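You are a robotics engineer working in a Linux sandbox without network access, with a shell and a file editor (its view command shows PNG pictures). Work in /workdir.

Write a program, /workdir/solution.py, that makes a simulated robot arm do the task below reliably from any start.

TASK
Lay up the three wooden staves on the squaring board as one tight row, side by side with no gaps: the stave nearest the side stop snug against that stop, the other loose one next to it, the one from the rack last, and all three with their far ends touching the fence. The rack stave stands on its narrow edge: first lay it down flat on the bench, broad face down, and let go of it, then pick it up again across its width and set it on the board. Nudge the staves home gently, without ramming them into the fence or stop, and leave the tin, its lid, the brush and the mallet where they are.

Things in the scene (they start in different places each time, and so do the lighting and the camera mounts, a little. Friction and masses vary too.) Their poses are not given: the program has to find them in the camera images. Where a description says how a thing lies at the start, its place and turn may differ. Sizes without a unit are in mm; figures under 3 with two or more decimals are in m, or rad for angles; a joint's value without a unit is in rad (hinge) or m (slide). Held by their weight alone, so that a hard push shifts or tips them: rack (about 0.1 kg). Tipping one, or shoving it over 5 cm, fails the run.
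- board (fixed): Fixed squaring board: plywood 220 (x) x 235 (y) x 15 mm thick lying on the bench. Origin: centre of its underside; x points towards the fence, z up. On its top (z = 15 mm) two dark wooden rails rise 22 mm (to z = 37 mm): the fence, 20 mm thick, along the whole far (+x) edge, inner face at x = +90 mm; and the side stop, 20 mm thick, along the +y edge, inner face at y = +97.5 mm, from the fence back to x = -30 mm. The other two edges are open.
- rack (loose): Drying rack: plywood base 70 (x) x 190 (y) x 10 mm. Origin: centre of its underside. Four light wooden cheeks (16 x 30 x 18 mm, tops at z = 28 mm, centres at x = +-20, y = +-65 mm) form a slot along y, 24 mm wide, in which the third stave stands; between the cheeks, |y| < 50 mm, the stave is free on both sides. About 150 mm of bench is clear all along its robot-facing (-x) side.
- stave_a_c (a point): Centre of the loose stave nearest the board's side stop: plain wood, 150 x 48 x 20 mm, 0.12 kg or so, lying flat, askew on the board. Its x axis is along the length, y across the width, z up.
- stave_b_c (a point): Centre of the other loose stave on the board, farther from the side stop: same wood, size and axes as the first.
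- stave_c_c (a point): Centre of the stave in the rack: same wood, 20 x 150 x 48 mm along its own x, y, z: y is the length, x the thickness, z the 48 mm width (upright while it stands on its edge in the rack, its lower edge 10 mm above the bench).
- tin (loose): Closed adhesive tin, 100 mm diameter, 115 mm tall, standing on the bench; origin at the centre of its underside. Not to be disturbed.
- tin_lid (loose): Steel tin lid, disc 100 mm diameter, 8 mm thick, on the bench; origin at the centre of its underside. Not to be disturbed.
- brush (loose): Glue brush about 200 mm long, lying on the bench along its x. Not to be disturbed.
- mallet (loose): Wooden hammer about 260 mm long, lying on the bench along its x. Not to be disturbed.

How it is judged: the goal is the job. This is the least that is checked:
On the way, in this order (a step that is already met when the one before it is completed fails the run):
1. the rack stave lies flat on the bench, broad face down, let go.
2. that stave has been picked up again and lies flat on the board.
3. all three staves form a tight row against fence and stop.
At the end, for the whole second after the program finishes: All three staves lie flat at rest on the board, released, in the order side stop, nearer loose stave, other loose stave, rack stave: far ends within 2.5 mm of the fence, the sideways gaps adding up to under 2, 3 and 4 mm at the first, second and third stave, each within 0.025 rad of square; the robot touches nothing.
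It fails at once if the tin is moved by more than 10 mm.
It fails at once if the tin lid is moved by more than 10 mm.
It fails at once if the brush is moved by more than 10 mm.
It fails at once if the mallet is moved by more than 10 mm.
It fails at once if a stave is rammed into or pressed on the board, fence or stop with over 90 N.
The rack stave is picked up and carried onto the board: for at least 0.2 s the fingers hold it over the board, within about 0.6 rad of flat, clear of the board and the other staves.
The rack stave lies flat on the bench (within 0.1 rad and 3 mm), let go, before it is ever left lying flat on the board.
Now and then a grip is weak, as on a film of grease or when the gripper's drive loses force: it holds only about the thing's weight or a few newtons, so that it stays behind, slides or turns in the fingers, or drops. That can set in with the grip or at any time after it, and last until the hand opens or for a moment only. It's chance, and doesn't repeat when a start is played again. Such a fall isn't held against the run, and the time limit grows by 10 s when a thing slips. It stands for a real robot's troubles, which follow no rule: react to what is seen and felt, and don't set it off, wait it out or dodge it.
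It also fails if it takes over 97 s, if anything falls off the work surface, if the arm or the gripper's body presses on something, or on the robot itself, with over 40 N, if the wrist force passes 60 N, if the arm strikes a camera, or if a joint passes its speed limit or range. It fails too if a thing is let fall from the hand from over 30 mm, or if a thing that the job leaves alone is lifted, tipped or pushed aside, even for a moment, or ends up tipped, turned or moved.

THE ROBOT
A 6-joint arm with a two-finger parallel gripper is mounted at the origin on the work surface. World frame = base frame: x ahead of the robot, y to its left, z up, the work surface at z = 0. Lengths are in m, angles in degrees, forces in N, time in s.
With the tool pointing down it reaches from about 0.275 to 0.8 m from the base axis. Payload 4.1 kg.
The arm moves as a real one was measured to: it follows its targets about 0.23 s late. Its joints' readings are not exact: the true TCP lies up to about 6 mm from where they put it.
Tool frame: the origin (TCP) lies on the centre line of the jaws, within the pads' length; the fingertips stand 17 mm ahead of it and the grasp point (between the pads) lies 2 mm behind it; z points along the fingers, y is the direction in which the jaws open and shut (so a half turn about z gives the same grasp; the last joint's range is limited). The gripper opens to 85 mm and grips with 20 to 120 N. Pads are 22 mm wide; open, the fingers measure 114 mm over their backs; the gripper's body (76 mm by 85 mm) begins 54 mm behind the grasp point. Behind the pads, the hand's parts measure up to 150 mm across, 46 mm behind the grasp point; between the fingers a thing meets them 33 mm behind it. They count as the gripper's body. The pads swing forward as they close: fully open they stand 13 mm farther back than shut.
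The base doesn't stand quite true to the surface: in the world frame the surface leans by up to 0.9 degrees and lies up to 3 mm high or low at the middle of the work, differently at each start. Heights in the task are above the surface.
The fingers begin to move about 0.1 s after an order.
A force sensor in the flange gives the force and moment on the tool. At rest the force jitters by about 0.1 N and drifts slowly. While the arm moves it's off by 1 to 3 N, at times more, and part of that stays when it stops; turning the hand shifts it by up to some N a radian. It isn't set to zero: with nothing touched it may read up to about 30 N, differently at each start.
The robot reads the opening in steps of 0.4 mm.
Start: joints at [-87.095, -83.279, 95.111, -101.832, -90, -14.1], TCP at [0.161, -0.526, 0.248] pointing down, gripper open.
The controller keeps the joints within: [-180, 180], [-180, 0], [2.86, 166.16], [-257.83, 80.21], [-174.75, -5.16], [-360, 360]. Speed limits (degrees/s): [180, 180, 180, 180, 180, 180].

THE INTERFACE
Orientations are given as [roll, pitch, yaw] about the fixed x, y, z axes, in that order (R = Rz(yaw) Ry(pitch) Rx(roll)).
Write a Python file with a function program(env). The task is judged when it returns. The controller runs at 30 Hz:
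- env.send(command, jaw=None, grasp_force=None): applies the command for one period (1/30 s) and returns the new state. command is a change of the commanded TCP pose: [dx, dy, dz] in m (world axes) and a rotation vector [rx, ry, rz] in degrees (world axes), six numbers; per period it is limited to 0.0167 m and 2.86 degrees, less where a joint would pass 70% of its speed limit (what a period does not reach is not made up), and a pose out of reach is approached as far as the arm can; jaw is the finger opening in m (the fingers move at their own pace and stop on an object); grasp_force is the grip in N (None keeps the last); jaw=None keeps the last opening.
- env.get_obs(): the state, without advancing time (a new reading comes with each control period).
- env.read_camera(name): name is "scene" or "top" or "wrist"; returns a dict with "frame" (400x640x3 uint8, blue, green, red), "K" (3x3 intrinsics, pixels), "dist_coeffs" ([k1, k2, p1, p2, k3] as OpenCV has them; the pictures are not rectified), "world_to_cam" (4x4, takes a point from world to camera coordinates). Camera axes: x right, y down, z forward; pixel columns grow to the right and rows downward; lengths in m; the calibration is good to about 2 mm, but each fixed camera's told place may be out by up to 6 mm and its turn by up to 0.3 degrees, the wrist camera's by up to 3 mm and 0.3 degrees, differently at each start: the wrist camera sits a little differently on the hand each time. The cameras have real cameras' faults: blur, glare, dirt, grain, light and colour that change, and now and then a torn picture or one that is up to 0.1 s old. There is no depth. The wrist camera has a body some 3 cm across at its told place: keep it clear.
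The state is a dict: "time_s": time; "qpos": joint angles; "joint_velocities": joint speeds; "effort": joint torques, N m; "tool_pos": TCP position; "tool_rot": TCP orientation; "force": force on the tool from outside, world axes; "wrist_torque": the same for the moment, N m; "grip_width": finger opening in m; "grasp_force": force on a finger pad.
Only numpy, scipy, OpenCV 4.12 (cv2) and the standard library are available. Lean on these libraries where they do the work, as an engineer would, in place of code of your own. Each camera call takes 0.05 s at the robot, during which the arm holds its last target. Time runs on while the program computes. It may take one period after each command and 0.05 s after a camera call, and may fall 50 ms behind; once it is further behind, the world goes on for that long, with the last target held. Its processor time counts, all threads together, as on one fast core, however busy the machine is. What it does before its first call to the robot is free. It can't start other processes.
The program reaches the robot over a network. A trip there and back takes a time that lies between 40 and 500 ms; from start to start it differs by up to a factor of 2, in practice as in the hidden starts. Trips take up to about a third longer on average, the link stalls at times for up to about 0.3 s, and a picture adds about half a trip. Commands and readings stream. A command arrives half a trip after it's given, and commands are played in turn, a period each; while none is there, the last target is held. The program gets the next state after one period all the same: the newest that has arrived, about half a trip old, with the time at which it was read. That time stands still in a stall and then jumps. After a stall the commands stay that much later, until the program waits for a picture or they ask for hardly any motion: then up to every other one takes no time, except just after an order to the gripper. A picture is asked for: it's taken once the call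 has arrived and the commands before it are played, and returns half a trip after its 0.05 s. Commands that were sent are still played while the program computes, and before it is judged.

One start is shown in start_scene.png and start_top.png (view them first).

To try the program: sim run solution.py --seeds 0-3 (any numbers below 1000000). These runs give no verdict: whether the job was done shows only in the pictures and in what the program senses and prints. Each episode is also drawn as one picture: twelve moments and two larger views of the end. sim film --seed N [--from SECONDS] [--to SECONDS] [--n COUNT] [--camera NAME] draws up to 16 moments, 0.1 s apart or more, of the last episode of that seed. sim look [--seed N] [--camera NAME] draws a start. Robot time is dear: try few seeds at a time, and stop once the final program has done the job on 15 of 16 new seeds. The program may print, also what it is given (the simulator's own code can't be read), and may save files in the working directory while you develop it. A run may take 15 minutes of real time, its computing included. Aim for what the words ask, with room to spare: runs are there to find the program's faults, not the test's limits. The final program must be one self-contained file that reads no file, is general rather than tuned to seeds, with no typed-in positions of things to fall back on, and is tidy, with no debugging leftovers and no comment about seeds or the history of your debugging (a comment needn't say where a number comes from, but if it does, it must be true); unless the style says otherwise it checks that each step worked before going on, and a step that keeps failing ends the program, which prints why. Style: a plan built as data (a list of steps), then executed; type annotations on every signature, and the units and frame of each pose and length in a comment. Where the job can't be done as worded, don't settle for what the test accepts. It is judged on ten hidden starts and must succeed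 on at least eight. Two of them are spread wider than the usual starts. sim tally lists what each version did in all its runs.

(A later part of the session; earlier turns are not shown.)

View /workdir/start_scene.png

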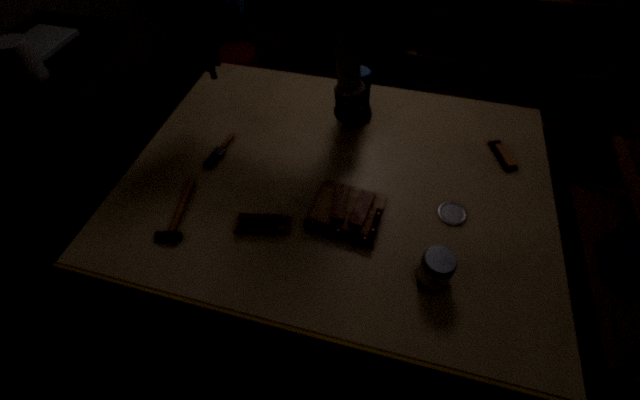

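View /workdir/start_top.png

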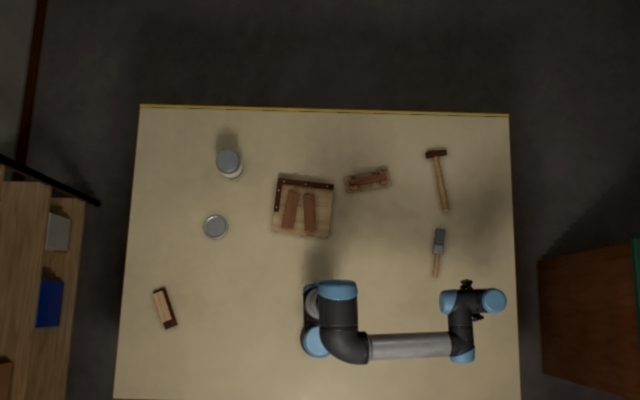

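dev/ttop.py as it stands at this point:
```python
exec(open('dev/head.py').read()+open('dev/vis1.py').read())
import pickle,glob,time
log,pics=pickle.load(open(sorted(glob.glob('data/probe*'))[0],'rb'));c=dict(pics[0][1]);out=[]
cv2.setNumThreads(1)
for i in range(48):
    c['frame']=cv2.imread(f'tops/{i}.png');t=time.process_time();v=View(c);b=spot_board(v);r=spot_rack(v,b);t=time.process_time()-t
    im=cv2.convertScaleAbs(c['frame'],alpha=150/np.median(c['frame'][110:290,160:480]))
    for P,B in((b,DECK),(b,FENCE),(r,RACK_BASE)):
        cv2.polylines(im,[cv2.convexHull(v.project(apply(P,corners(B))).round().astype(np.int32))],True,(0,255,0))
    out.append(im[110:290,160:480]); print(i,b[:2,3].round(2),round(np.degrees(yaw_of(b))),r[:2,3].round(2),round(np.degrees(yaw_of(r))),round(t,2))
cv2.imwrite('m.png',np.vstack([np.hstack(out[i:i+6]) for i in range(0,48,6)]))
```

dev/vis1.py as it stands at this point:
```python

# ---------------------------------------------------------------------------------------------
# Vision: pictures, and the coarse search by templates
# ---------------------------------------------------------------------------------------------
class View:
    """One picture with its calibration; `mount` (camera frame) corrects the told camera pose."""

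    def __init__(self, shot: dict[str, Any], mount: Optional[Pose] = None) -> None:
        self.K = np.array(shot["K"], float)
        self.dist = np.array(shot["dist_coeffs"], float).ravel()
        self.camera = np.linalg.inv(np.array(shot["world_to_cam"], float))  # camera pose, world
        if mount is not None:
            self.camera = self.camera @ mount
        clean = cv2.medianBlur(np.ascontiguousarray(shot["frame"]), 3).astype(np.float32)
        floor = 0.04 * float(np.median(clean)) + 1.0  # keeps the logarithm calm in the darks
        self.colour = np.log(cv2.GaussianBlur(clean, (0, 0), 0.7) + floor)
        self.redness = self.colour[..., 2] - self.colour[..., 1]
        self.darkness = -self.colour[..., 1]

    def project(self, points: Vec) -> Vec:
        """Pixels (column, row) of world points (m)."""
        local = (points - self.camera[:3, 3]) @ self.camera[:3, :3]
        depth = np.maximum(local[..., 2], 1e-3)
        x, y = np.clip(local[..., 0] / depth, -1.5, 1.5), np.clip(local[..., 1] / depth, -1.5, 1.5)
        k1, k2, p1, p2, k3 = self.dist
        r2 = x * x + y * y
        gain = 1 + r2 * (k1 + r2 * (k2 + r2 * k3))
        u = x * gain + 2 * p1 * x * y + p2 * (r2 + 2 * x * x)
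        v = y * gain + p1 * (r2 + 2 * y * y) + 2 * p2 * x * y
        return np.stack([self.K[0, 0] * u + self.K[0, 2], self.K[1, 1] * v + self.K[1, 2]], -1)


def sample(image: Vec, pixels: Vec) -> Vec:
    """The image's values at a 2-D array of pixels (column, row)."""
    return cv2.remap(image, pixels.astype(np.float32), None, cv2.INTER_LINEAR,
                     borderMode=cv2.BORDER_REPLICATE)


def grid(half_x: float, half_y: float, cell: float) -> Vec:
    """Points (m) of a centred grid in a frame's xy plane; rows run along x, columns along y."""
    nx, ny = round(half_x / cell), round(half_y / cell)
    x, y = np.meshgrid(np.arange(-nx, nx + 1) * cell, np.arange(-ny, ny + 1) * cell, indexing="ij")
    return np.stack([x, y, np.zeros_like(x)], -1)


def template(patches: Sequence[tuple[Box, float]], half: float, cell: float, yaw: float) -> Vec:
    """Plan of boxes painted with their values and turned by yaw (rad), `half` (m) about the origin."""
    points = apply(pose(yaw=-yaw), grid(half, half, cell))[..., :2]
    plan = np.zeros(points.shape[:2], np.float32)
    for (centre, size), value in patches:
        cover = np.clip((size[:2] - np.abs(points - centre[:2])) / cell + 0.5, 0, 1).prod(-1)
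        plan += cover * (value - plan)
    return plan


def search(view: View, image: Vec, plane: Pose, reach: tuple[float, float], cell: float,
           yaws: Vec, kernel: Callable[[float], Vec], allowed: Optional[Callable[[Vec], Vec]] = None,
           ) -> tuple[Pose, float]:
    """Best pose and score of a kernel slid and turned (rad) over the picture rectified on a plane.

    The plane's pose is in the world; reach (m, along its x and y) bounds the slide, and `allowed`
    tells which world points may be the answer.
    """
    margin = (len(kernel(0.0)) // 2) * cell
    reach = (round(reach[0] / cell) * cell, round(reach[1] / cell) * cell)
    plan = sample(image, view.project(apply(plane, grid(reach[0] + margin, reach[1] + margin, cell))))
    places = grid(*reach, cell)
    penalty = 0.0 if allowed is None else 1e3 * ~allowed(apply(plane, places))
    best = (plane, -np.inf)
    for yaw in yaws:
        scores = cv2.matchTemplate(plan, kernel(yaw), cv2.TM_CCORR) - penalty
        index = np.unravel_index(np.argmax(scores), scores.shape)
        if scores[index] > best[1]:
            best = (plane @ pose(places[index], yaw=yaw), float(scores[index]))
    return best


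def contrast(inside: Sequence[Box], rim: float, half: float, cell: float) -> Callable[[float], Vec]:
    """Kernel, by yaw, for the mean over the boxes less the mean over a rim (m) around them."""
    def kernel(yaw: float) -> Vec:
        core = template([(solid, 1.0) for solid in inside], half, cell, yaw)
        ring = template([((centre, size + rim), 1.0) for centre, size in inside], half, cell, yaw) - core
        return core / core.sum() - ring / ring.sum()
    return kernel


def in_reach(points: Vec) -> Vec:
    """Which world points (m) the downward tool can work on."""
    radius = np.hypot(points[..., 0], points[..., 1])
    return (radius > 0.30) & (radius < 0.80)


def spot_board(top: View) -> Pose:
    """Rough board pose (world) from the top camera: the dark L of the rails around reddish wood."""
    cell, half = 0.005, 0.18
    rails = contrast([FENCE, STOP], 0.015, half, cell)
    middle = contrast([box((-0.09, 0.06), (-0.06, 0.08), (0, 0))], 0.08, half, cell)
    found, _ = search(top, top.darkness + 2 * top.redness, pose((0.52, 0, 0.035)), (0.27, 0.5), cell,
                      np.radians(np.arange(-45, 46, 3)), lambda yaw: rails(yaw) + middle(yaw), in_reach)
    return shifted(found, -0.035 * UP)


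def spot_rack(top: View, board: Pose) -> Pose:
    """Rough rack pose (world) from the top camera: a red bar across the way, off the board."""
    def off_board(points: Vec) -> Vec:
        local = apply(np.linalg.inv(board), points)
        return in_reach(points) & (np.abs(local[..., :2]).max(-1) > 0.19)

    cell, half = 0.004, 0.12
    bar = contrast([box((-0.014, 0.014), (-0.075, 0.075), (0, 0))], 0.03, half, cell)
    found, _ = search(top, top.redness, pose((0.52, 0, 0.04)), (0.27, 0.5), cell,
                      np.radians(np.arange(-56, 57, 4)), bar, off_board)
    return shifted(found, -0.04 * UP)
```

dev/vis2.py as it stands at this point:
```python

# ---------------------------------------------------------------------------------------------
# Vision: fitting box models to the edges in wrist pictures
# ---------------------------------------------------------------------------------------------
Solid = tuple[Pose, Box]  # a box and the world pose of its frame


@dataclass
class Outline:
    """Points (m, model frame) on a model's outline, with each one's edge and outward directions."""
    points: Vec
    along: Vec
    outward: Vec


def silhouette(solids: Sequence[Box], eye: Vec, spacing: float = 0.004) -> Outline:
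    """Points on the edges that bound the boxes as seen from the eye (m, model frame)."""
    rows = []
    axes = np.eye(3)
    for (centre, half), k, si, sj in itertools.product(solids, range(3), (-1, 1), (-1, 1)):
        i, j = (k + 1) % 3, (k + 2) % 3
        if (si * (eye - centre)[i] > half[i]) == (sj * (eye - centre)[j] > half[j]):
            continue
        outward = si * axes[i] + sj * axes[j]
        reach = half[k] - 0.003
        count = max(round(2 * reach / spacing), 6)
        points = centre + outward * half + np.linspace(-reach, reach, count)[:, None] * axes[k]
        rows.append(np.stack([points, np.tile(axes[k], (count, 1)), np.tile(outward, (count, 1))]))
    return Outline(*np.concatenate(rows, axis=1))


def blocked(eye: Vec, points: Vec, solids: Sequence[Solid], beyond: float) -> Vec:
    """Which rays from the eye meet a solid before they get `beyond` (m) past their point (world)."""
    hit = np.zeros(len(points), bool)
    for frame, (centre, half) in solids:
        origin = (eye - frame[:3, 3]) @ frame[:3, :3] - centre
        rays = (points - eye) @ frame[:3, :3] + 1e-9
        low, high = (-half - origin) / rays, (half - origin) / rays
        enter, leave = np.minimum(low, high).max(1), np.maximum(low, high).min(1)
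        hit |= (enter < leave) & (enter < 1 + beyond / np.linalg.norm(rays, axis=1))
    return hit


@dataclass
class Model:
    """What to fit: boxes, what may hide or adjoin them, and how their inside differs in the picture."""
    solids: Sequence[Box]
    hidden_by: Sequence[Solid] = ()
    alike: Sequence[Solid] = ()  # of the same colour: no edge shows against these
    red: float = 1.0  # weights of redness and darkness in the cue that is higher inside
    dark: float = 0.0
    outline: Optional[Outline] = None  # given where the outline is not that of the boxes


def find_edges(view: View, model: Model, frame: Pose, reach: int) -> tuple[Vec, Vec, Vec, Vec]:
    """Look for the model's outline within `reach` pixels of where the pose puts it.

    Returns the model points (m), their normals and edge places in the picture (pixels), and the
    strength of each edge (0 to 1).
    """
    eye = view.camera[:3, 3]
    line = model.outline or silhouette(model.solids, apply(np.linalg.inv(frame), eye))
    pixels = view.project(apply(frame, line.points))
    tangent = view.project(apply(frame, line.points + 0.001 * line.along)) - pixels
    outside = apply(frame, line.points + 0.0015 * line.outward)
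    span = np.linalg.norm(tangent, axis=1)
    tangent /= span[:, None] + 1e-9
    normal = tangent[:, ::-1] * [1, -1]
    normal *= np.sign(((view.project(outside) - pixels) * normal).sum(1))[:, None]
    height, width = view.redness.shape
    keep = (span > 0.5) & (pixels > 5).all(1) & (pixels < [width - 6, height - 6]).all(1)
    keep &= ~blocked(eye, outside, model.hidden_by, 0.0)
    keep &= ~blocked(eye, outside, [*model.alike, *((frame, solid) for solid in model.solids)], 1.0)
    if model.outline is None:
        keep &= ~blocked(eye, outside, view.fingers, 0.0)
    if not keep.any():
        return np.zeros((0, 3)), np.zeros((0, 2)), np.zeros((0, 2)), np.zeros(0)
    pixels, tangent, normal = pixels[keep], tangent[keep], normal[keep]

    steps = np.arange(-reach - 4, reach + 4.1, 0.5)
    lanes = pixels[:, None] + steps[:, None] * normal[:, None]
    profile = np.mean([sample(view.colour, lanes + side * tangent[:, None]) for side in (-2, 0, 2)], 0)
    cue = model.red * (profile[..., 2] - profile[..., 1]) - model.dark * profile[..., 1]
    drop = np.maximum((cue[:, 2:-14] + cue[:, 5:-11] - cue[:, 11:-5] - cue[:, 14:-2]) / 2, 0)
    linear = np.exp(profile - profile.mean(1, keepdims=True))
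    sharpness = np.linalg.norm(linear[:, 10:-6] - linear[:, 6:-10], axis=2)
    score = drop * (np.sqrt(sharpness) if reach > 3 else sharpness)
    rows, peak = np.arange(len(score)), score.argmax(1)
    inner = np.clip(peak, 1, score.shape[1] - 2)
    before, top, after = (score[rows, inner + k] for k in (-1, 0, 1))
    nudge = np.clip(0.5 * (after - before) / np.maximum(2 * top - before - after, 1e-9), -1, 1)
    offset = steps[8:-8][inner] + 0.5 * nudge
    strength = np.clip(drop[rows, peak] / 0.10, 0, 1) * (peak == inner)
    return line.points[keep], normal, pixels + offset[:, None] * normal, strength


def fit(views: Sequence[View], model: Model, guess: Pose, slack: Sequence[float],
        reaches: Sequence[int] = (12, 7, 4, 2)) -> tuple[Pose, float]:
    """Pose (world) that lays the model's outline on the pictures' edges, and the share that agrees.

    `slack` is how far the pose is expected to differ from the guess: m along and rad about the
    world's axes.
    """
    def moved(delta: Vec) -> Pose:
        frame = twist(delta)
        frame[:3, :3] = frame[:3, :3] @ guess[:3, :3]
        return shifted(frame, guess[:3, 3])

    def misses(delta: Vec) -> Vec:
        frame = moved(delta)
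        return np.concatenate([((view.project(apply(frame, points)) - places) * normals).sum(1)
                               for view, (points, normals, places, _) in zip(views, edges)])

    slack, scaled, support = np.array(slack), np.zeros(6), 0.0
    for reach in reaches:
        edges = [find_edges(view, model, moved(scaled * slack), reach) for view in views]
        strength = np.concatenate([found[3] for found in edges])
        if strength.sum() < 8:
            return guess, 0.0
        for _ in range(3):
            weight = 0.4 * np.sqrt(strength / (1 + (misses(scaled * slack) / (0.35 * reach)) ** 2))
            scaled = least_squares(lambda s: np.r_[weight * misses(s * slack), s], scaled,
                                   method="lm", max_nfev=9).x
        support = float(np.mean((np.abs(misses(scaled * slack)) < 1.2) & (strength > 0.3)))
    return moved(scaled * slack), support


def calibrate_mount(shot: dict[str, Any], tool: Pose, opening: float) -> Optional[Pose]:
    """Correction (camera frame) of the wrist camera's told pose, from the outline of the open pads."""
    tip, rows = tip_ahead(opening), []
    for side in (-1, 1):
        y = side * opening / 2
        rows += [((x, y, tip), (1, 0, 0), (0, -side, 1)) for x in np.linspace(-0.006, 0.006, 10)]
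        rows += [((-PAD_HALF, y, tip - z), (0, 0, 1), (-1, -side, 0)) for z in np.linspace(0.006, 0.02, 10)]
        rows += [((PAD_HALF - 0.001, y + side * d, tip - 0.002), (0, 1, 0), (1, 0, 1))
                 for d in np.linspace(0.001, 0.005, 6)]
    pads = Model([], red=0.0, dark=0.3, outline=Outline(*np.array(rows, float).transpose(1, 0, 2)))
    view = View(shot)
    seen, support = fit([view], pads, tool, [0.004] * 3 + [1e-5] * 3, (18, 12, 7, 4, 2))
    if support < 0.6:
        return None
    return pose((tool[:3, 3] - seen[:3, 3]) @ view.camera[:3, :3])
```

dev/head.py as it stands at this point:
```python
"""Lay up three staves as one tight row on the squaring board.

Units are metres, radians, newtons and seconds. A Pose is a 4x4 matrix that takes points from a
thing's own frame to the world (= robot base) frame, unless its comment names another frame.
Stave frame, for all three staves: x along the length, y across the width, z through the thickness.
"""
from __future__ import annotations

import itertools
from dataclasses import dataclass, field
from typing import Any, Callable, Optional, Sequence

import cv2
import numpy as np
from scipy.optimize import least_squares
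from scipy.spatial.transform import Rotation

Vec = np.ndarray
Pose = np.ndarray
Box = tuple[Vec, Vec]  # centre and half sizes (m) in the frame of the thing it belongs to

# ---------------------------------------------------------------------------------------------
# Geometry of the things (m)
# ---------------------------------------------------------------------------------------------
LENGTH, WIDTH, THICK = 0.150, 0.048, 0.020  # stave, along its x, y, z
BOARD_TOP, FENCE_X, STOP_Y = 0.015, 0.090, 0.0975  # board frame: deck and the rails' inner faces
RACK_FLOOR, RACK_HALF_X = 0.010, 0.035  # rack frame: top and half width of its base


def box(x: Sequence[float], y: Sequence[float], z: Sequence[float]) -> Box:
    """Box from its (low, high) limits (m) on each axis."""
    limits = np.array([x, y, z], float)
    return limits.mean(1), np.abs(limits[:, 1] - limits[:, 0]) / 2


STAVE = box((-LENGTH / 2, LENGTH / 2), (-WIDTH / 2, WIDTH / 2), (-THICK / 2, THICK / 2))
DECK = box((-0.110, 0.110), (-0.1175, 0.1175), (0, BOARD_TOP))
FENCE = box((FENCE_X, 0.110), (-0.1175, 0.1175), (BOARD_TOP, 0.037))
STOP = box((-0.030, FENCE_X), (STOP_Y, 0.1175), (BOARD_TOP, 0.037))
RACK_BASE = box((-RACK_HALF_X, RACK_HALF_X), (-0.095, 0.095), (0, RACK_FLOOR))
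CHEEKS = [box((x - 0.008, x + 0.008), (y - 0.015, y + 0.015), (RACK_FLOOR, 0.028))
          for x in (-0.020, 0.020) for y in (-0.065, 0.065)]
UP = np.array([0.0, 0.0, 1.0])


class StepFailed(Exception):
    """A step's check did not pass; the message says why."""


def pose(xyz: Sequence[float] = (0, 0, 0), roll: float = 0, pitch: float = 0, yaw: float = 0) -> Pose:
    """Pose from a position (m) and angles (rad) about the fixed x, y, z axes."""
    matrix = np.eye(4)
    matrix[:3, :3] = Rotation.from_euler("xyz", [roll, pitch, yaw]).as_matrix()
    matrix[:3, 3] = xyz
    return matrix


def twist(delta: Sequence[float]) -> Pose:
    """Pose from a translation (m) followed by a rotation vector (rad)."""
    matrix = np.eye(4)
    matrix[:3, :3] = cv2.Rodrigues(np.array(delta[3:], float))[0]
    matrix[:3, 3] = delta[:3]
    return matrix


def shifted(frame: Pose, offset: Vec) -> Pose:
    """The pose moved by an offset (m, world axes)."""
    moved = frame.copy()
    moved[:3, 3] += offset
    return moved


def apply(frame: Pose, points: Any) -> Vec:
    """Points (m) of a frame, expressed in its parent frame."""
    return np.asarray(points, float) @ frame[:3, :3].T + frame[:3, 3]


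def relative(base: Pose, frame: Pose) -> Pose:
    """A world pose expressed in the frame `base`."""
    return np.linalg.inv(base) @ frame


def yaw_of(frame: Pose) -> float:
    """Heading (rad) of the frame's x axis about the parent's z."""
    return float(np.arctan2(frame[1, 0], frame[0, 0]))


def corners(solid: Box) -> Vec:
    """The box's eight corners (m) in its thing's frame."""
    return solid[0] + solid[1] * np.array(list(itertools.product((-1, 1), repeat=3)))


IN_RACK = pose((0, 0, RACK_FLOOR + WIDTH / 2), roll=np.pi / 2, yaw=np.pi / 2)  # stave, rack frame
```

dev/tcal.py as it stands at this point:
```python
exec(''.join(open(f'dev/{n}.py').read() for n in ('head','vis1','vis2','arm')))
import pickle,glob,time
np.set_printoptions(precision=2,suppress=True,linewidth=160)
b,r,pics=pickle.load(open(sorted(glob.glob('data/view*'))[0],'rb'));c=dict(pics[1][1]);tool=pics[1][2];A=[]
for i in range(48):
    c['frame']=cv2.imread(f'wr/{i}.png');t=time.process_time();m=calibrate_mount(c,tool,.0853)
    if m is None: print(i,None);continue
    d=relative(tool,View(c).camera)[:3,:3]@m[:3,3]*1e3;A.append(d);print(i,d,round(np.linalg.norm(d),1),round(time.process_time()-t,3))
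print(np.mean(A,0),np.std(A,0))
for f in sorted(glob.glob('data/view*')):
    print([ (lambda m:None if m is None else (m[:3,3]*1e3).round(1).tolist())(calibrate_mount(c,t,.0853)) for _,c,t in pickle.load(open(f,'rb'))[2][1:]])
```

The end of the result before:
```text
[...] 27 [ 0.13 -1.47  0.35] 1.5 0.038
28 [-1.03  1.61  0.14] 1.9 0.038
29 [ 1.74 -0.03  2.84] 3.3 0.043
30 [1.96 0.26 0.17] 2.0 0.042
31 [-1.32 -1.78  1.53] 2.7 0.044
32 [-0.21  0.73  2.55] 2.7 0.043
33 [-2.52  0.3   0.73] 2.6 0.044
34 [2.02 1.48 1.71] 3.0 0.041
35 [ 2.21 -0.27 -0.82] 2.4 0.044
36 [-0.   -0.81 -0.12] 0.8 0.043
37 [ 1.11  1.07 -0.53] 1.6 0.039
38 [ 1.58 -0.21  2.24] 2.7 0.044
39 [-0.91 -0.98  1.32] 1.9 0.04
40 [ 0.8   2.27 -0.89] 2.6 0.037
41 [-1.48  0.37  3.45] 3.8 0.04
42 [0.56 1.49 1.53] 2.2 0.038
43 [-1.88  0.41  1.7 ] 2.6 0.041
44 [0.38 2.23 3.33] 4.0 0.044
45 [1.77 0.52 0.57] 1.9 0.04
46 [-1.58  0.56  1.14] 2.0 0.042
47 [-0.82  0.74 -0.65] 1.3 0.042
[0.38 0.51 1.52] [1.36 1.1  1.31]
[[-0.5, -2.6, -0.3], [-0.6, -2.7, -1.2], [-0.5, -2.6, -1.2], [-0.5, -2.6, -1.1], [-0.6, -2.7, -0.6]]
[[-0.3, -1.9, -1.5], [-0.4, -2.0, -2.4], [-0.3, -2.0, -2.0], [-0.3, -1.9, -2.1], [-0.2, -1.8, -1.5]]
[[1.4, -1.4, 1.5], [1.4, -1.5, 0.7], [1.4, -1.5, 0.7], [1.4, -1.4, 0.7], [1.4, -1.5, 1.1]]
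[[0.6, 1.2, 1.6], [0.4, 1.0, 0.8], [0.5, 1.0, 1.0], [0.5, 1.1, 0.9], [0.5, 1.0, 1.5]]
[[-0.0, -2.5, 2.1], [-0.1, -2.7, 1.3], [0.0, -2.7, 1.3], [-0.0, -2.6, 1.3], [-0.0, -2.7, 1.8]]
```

```bash
cd /workdir; python3 - <<'E'
s=open('dev/vis1.py').read()
a=s.index('class View:');b=s.index('    def project')
s=s[:a]+'''WRIST_FRINGE = (0.992, 1.0, 1.007)  # the wrist lens' magnification of blue, green and red


class View:
    """One picture with its calibration; `fringe` is the lens' magnification of each colour."""

    def __init__(self, shot: dict[str, Any], fringe: Sequence[float] = (1.0, 1.0, 1.0)) -> None:
        self.K = np.array(shot["K"], float)
        self.dist = np.array(shot["dist_coeffs"], float).ravel()
        self.camera = np.linalg.inv(np.array(shot["world_to_cam"], float))  # camera pose, world
        self.fingers: list[Solid] = []  # the parts of the hand that are in the picture
        clean = cv2.medianBlur(np.ascontiguousarray(shot["frame"]), 3).astype(np.float32)
        height, width = clean.shape[:2]
        clean = cv2.merge([
            cv2.warpAffine(channel, cv2.getRotationMatrix2D((width / 2, height / 2), 0, 1 / scale),
                           (width, height), borderMode=cv2.BORDER_REPLICATE)
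            for channel, scale in zip(cv2.split(clean), fringe)])
        floor = 0.04 * float(np.median(clean[::4, ::4])) + 1.0  # calms the logarithm in the darks
        self.colour = np.log(cv2.GaussianBlur(clean, (0, 0), 0.7) + floor)
        self.redness = self.colour[..., 2] - self.colour[..., 1]
        self.darkness = -self.colour[..., 1]

'''+s[b:]
open('dev/vis1.py','w').write(s)
s=open('dev/vis2.py').read()
s=s.replace("Solid = tuple[Pose, Box]  # a box and the world pose of its frame\n\n\n","").replace("view = View(shot)","view = View(shot, WRIST_FRINGE)").replace("y = side * opening / 2","y = side * (opening / 2 + 0.0004)")
s+='''
RESTING = (0.02, 0.02, 0.006, 0.008, 0.008, 0.2)  # slack of a thing that stands on the bench
SLIDING = (0.02, 0.02, 0.0005, 0.002, 0.002, 0.2)  # slack of a thing on a surface already measured
BOARD = Model([FENCE, STOP, DECK], dark=0.1)


def rails(board: Pose) -> list[Solid]:
    return [(board, FENCE), (board, STOP)]


def measure_board(view: View, rough: Pose) -> tuple[Pose, list[Pose]]:
    """Poses (world) of the board and of its two loose staves, the one nearest the stop first."""
    cell, lift = 0.002, pose((0, 0, 0.034))
    found, _ = search(view, view.darkness + 2 * view.redness, rough @ lift, (0.04, 0.04), cell,
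                      np.radians(np.arange(-9, 9.1, 1.5)), contrast([FENCE, STOP], 0.008, 0.15, cell))
    board = found @ np.linalg.inv(lift)

    staves: list[Pose] = []

    def free(points: Vec) -> Vec:
        return np.all([np.abs(apply(np.linalg.inv(stave), points)[..., 1]) > 0.04 for stave in staves], 0)

    for _ in range(2):
        found, _ = search(view, view.redness, board @ pose((-0.015, -0.015, BOARD_TOP + THICK)),
                          (0.05, 0.094), cell, np.radians(np.arange(-36, 37, 3)),
                          contrast([STAVE], 0.008, 0.095, cell), free if staves else None)
        staves.append(shifted(found, -THICK / 2 * UP))
    staves.sort(key=lambda stave: -relative(board, stave)[1, 3])

    fitted, support = fit([view], replace(BOARD, alike=[(stave, STAVE) for stave in staves]), board, RESTING)
    staves = [fitted @ relative(board, stave) for stave in staves]
    supports = [support]
    for index in range(2):
        model = Model([STAVE], alike=[(staves[1 - index], STAVE), *rails(fitted)])
        staves[index], support = fit([view], model, staves[index], SLIDING)
        supports.append(support)
    print(np.round(supports,2))
    return fitted, staves

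'''
open('dev/vis2.py','w').write(s)
s=open('dev/head.py').read()
s=s.replace("it belongs to\n","it belongs to\nSolid = tuple[Pose, Box]  # a box and the world pose of its frame\n").replace("dataclass, field","dataclass, field, replace")
open('dev/head.py','w').write(s)
E
cat > dev/util.py <<'E'
import pickle,glob,time
np.set_printoptions(precision=2,suppress=True,linewidth=160)
def ps(P): return np.r_[P[:3,3]*1e3,Rotation.from_matrix(P[:3,:3]).as_euler('xyz',degrees=True)].round(1).tolist()
def draw(v,items,k=1.5):
    im=np.exp(v.colour);im=cv2.convertScaleAbs(im,alpha=130/np.median(im));im=cv2.resize(im,None,fx=k,fy=k,interpolation=cv2.INTER_CUBIC)
    for P,Bs in items:
        l=silhouette(Bs,apply(np.linalg.inv(P),v.camera[:3,3]))
        for p in (v.project(apply(P,l.points))+.5)*k-.5: cv2.circle(im,tuple(int(x) for x in p.round()),1,(0,255,0),-1)
    return im
E
cat > dev/tfit.py <<'E'
exec(''.join(open(f'dev/{n}.py').read() for n in ('head','vis1','vis2','arm','util')))
rows=[]
for f in sorted(glob.glob('data/view*')):
    b,r,pics=pickle.load(open(f,'rb'));m=calibrate_mount(pics[1][1],pics[1][2],.0853);V=[]
    for _,c,t in pics[2:]:
        v=View(c,WRIST_FRINGE);v.camera=v.camera@m;V.append(v)
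        v.fingers=[(t,box((-.013,.013),(s*.041,s*.08),(-.06,.006))) for s in(-1,1)]
    t=time.process_time();B,S=measure_board(V[0],b);print(f,round(time.process_time()-t,2),ps(B),[ps(relative(B,s)) for s in S])
    for vs in ([V[0]],[V[1]],V[:2]):
        print('  ',[(lambda x:(ps(relative(B,x[0])),round(x[1],2)))(fit(vs,M,P,RESTING)) for M,P in((replace(BOARD,alike=[(s,STAVE) for s in S]),B),(Model([STAVE],alike=rails(B)),S[1]))])
    row=[draw(V[0],[(B,BOARD.solids)]+[(s,[STAVE]) for s in S])]
    found,sc=search(V[2],V[2].redness,r@pose((0,0,.058)),(.04,.04),.0015,np.radians(np.arange(-16,17,2)),contrast([box((-.01,.01),(-.075,.075),(0,0))],.008,.09,.0015))
    g=shifted(found,-.058*UP)
    for vs in ([V[2]],[V[3]],V[2:]):
        s,su=fit(vs,Model([STAVE],hidden_by=[(g,c) for c in CHEEKS]),g@IN_RACK,RESTING);print('   rack',ps(s),round(su,2))
    row.append(draw(V[2],[(s,[STAVE])]));rows.append(np.hstack(row))
cv2.imwrite('m.png',np.vstack(rows[:3]));cv2.imwrite('m2.png',np.vstack(rows[3:]))
E
python3 dev/tcal.py | tail -6; python3 dev/tfit.py
```

View /workdir/m.png

```text
[1.16 0.53 0.19] [1.38 1.12 1.31]
[[-0.5, -2.9, -1.8], [-0.6, -3.0, -2.6], [-0.5, -3.0, -2.7], [-0.5, -3.0, -2.7], [-0.5, -3.0, -2.1]]
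[[-0.3, -2.2, -2.7], [-0.3, -2.3, -3.7], [-0.3, -2.3, -3.5], [-0.3, -2.2, -3.6], [-0.2, -2.2, -3.0]]
[[1.4, -1.7, -0.0], [1.4, -1.9, -0.9], [1.4, -1.8, -0.9], [1.4, -1.8, -0.8], [1.4, -1.8, -0.5]]
[[0.5, 0.8, 0.3], [0.4, 0.7, -0.6], [0.5, 0.7, -0.5], [0.5, 0.8, -0.6], [0.5, 0.7, -0.0]]
[[0.0, -2.9, 0.6], [-0.0, -3.0, -0.2], [0.0, -3.1, -0.2], [-0.0, -2.9, -0.2], [-0.0, -3.0, 0.2]]
[0.73 0.92 0.59]
data/view_0.43_0.10.pkl 0.25 [449.0, 95.9, -0.6, -0.0, -0.1, -11.7] [[-13.2, 51.2, 25.0, 0.0, -0.0, 2.8], [-11.4, -47.9, 24.9, -0.0, -0.0, -13.8]]
   [([-0.1, 0.0, -0.1, -0.0, -0.1, -0.0], 0.73), ([-11.9, -48.7, 21.4, -0.1, 0.0, -13.7], 0.74)]
   [([0.1, 1.4, -0.4, -0.2, -0.1, -0.1], 0.71), ([-10.8, -46.7, 23.9, -0.0, -0.0, -14.0], 0.96)]
   [([0.0, 0.2, -0.3, -0.1, -0.1, -0.0], 0.66), ([-11.7, -47.6, 21.3, 0.0, 0.0, -14.1], 0.66)]
   rack [662.6, -129.4, 33.5, 90.0, 0.0, 79.9] 0.77
   rack [662.4, -128.9, 32.1, 90.0, -0.0, 79.6] 0.66
   rack [662.4, -129.2, 33.6, 90.0, 0.0, 79.7] 0.72
[0.9  0.84 1.  ]
data/view_0.52_-0.30.pkl 0.25 [525.0, -309.9, 2.5, -0.1, -0.0, 11.6] [[-8.0, 56.4, 25.0, 0.0, -0.0, 7.3], [-13.1, -78.0, 25.0, 0.0, -0.0, -2.5]]
   [([0.0, -0.0, 0.0, -0.1, -0.0, 0.0], 0.9), ([-13.4, -78.3, 23.7, 0.0, -0.0, -2.5], 1.0)]
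   [([-1.2, 3.7, -0.7, -0.1, -0.1, -0.1], 0.7), ([-13.9, -79.1, 24.1, 0.0, -0.1, -2.5], 0.96)]
   [([-0.5, 0.1, -0.8, -0.2, 0.3, -0.0], 0.85), ([-13.5, -78.1, 25.5, 0.0, -0.1, -2.5], 0.92)]
   rack [589.8, 87.0, 37.2, 90.0, 0.0, 97.8] 0.87
   rack [589.6, 87.1, 34.5, 90.0, 0.0, 97.9] 0.76
   rack [589.6, 87.1, 36.1, 90.0, 0.0, 97.9] 0.82
[0.78 0.71 0.98]
data/view_0.53_0.19.pkl 0.25 [529.9, 191.0, 3.1, 0.0, -0.1, 7.5] [[-14.8, 50.8, 24.9, 0.0, -0.0, -5.3], [-19.7, -34.2, 24.9, -0.0, 0.0, -4.9]]
   [([0.0, -0.0, 0.0, 0.1, -0.1, 0.0], 0.78), ([-20.0, -34.4, 22.6, -0.0, 0.0, -4.9], 0.95)]
   [([-0.1, 0.6, -0.3, -0.0, -0.1, -0.1], 0.91), ([-18.6, -33.4, 24.6, -0.0, 0.0, -4.8], 0.7)]
   [([-0.0, 0.1, -0.3, 0.2, -0.1, -0.0], 0.85), ([-20.1, -34.5, 21.5, -0.0, 0.0, -4.9], 0.78)]
   rack [570.4, -205.7, 36.5, 90.3, 0.0, 97.1] 0.95
   rack [570.1, -205.4, 32.3, 90.1, -0.0, 97.4] 0.65
   rack [570.5, -205.6, 36.3, 90.3, -0.0, 97.2] 0.8
[0.55 0.55 0.87]
data/view_0.58_0.15.pkl 0.24 [597.8, 155.3, 1.9, 0.0, -0.1, 3.5] [[-15.3, 56.9, 25.0, -0.0, -0.0, 4.6], [-21.2, -56.9, 25.0, -0.0, 0.0, 0.5]]
   [([0.3, 0.0, -0.0, -0.0, -0.1, -0.1], 0.55), ([-21.3, -57.2, 22.0, -0.0, -0.0, 0.4], 0.92)]
   [([-1.6, -7.4, -14.2, -0.1, -0.1, -0.0], 0.69), ([-22.1, -57.4, 23.5, -0.0, -0.0, 0.5], 0.98)]
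   [([-7.2, 0.0, -0.0, -0.1, -0.2, -0.0], 0.56), ([-21.8, -57.1, 23.9, -0.0, -0.0, 0.5], 0.92)]
   rack [591.4, -113.2, 38.4, 90.2, 0.0, 107.0] 0.84
   rack [591.7, -113.2, 38.9, 90.2, 0.1, 106.9] 0.77
   rack [591.6, -113.2, 38.7, 90.3, 0.1, 107.0] 0.8
[0.39 0.49 0.67]
data/view_0.62_0.10.pkl 0.24 [637.6, 93.8, -5.1, 0.0, 0.0, -5.7] [[-17.9, 67.9, 25.0, 0.0, 0.0, 8.4], [-5.0, -30.1, 25.1, 0.0, 0.0, 14.0]]
   [([1.8, -0.1, -1.3, 0.0, -0.0, 0.3], 0.34), ([-5.3, -29.8, 32.4, -0.0, 0.0, 14.3], 0.85)]
   [([1.7, 4.7, 8.0, -0.2, -0.1, 0.4], 0.68), ([-6.3, -30.6, 32.5, -0.0, 0.0, 14.3], 0.98)]
   [([4.0, 1.4, 2.9, 0.0, -0.1, 0.5], 0.39), ([-6.3, -30.2, 33.4, -0.1, -0.0, 14.3], 0.9)]
   rack [653.8, -223.4, 39.5, 90.0, 0.0, 97.5] 0.86
   rack [653.9, -222.9, 37.5, 90.0, 0.0, 97.5] 0.96
   rack [653.9, -223.1, 38.3, 90.0, 0.0, 97.5] 0.86
```

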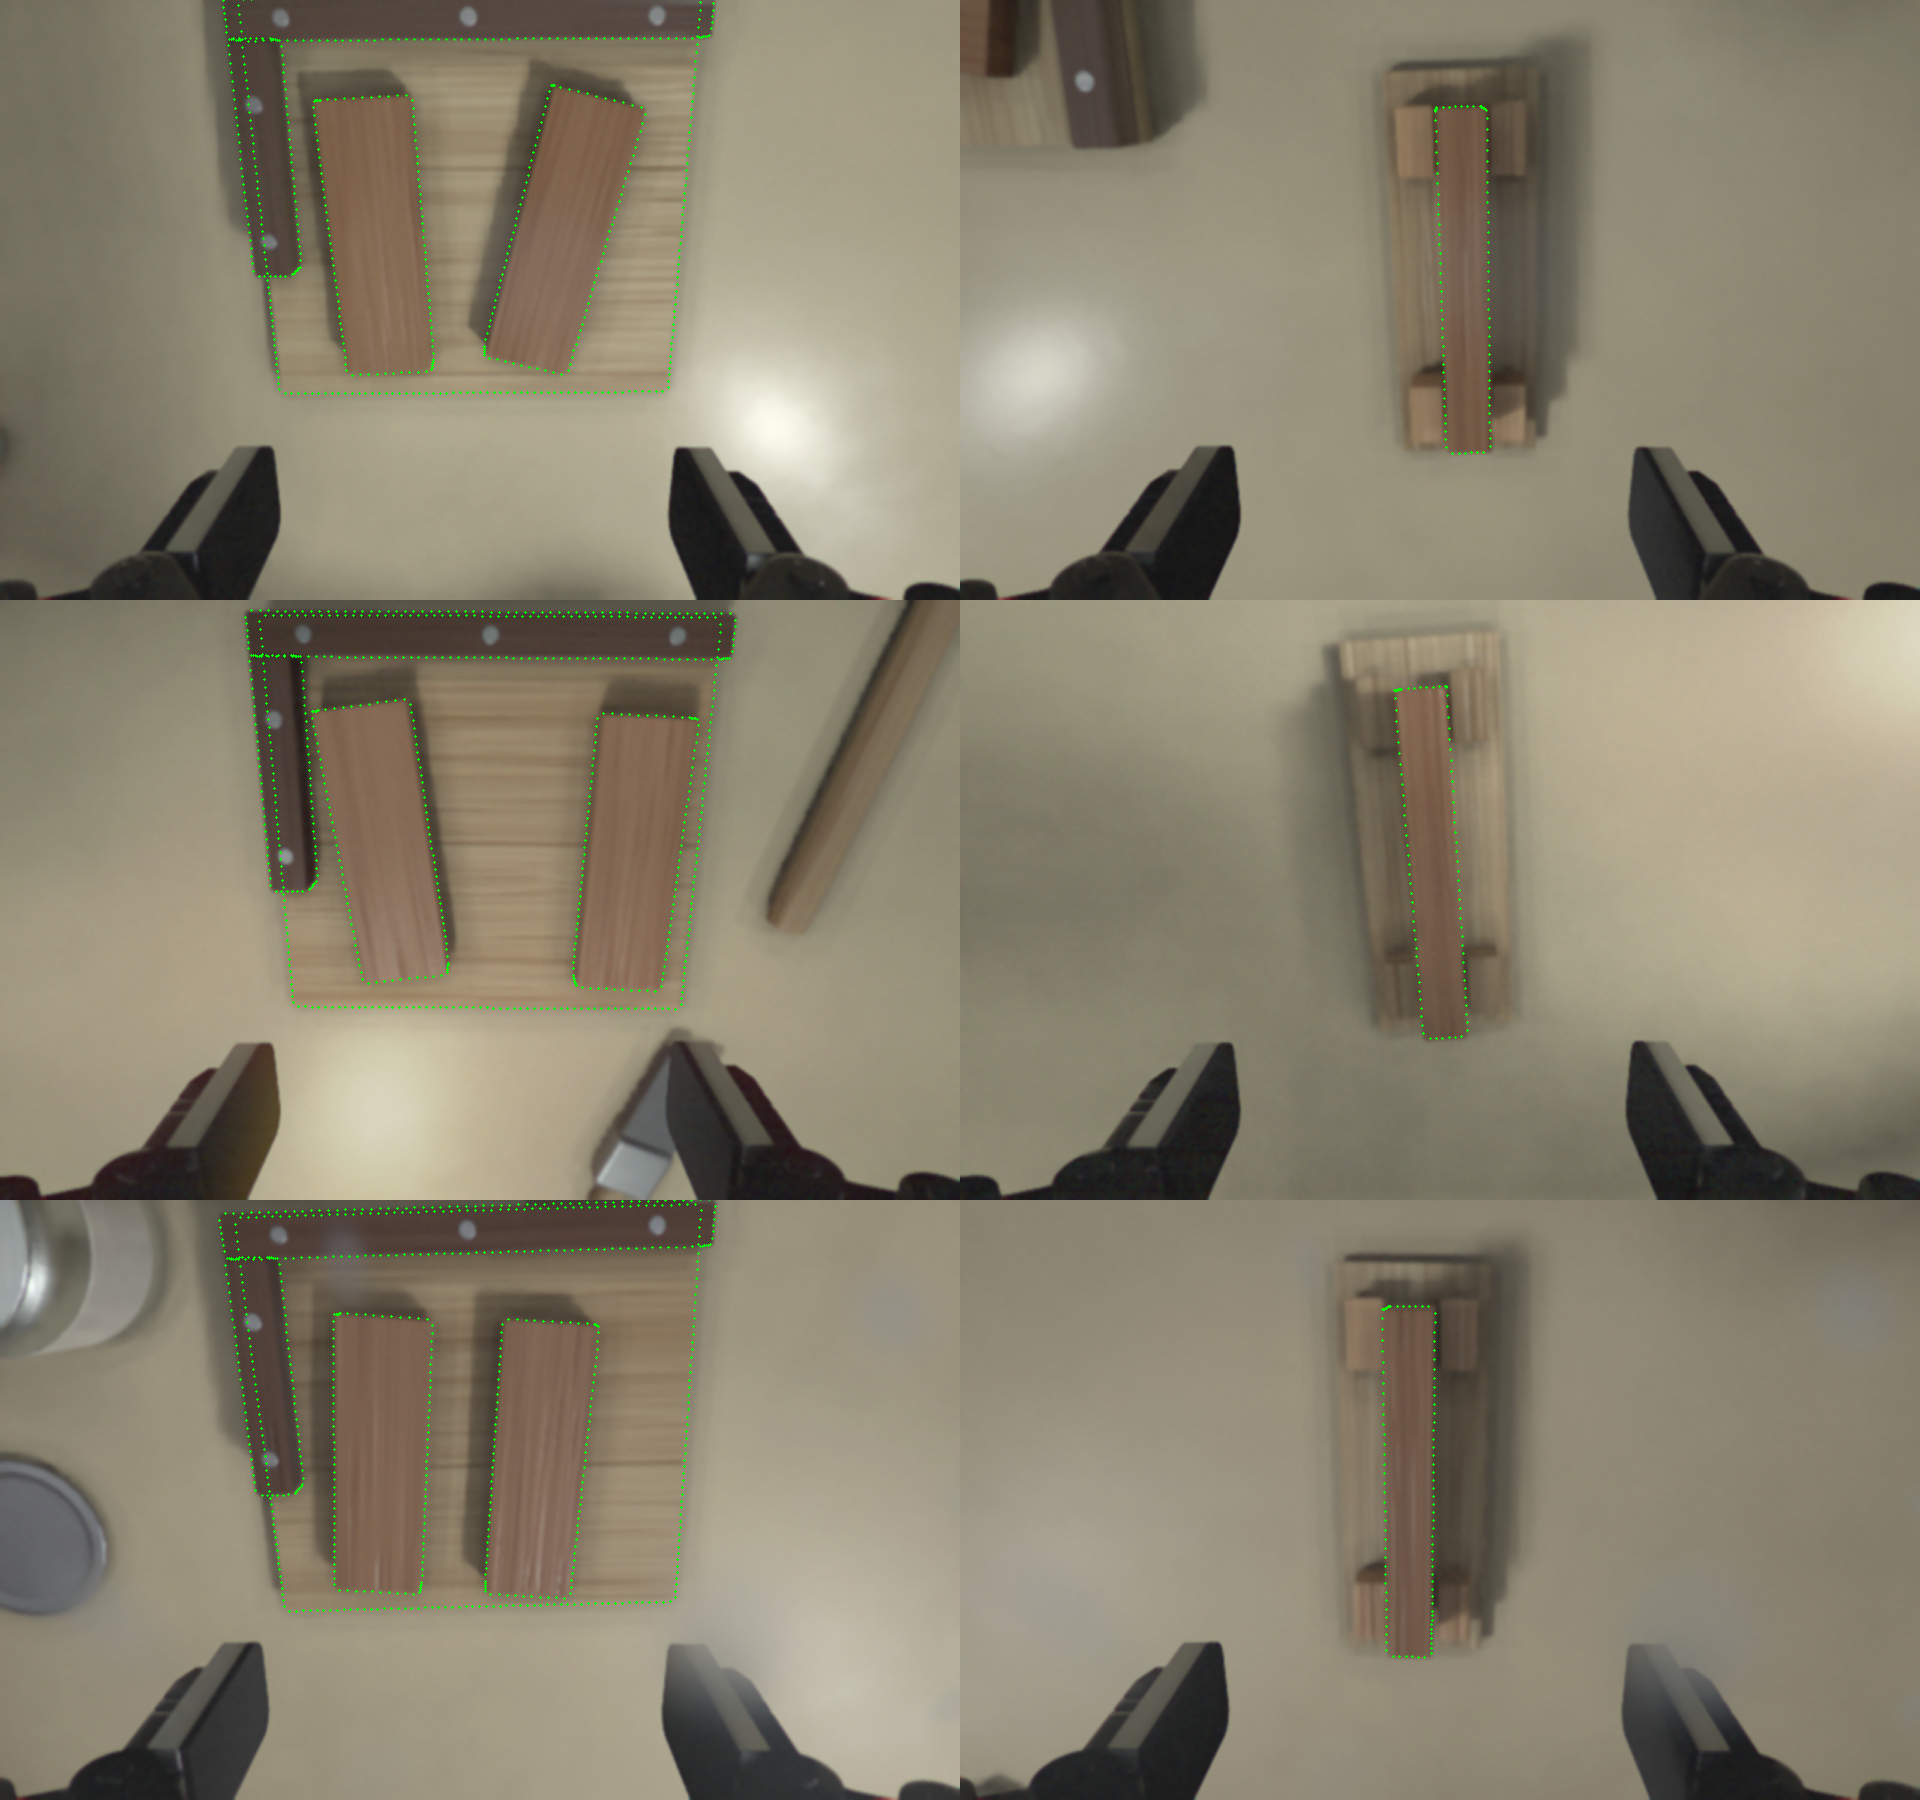

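View /workdir/m2.png

```bash
cd /workdir; cat > dev/tred.py <<'E'
exec(''.join(open(f'dev/{n}.py').read() for n in ('head','vis1','vis2','arm','util')))
rows=[]
for f in sorted(glob.glob('data/view*')):
    b,r,pics=pickle.load(open(f,'rb'));v=View(pics[2][1],WRIST_FRINGE)
    g=lambda a,k:cv2.cvtColor(np.clip((a-np.median(a))*k+70,0,255).astype(np.uint8),8)[:300,120:520]
    c=v.colour
    rows.append(np.hstack([pics[2][1]['frame'][:300,120:520],g(v.redness,500),g(c[...,2]-c[...,0],300),g(c[...,2]+c[...,0]-2*c[...,1]+.1,500)]))
cv2.imwrite('m3.png',np.vstack(rows))
E
python3 dev/tred.py
```

View /workdir/m3.png

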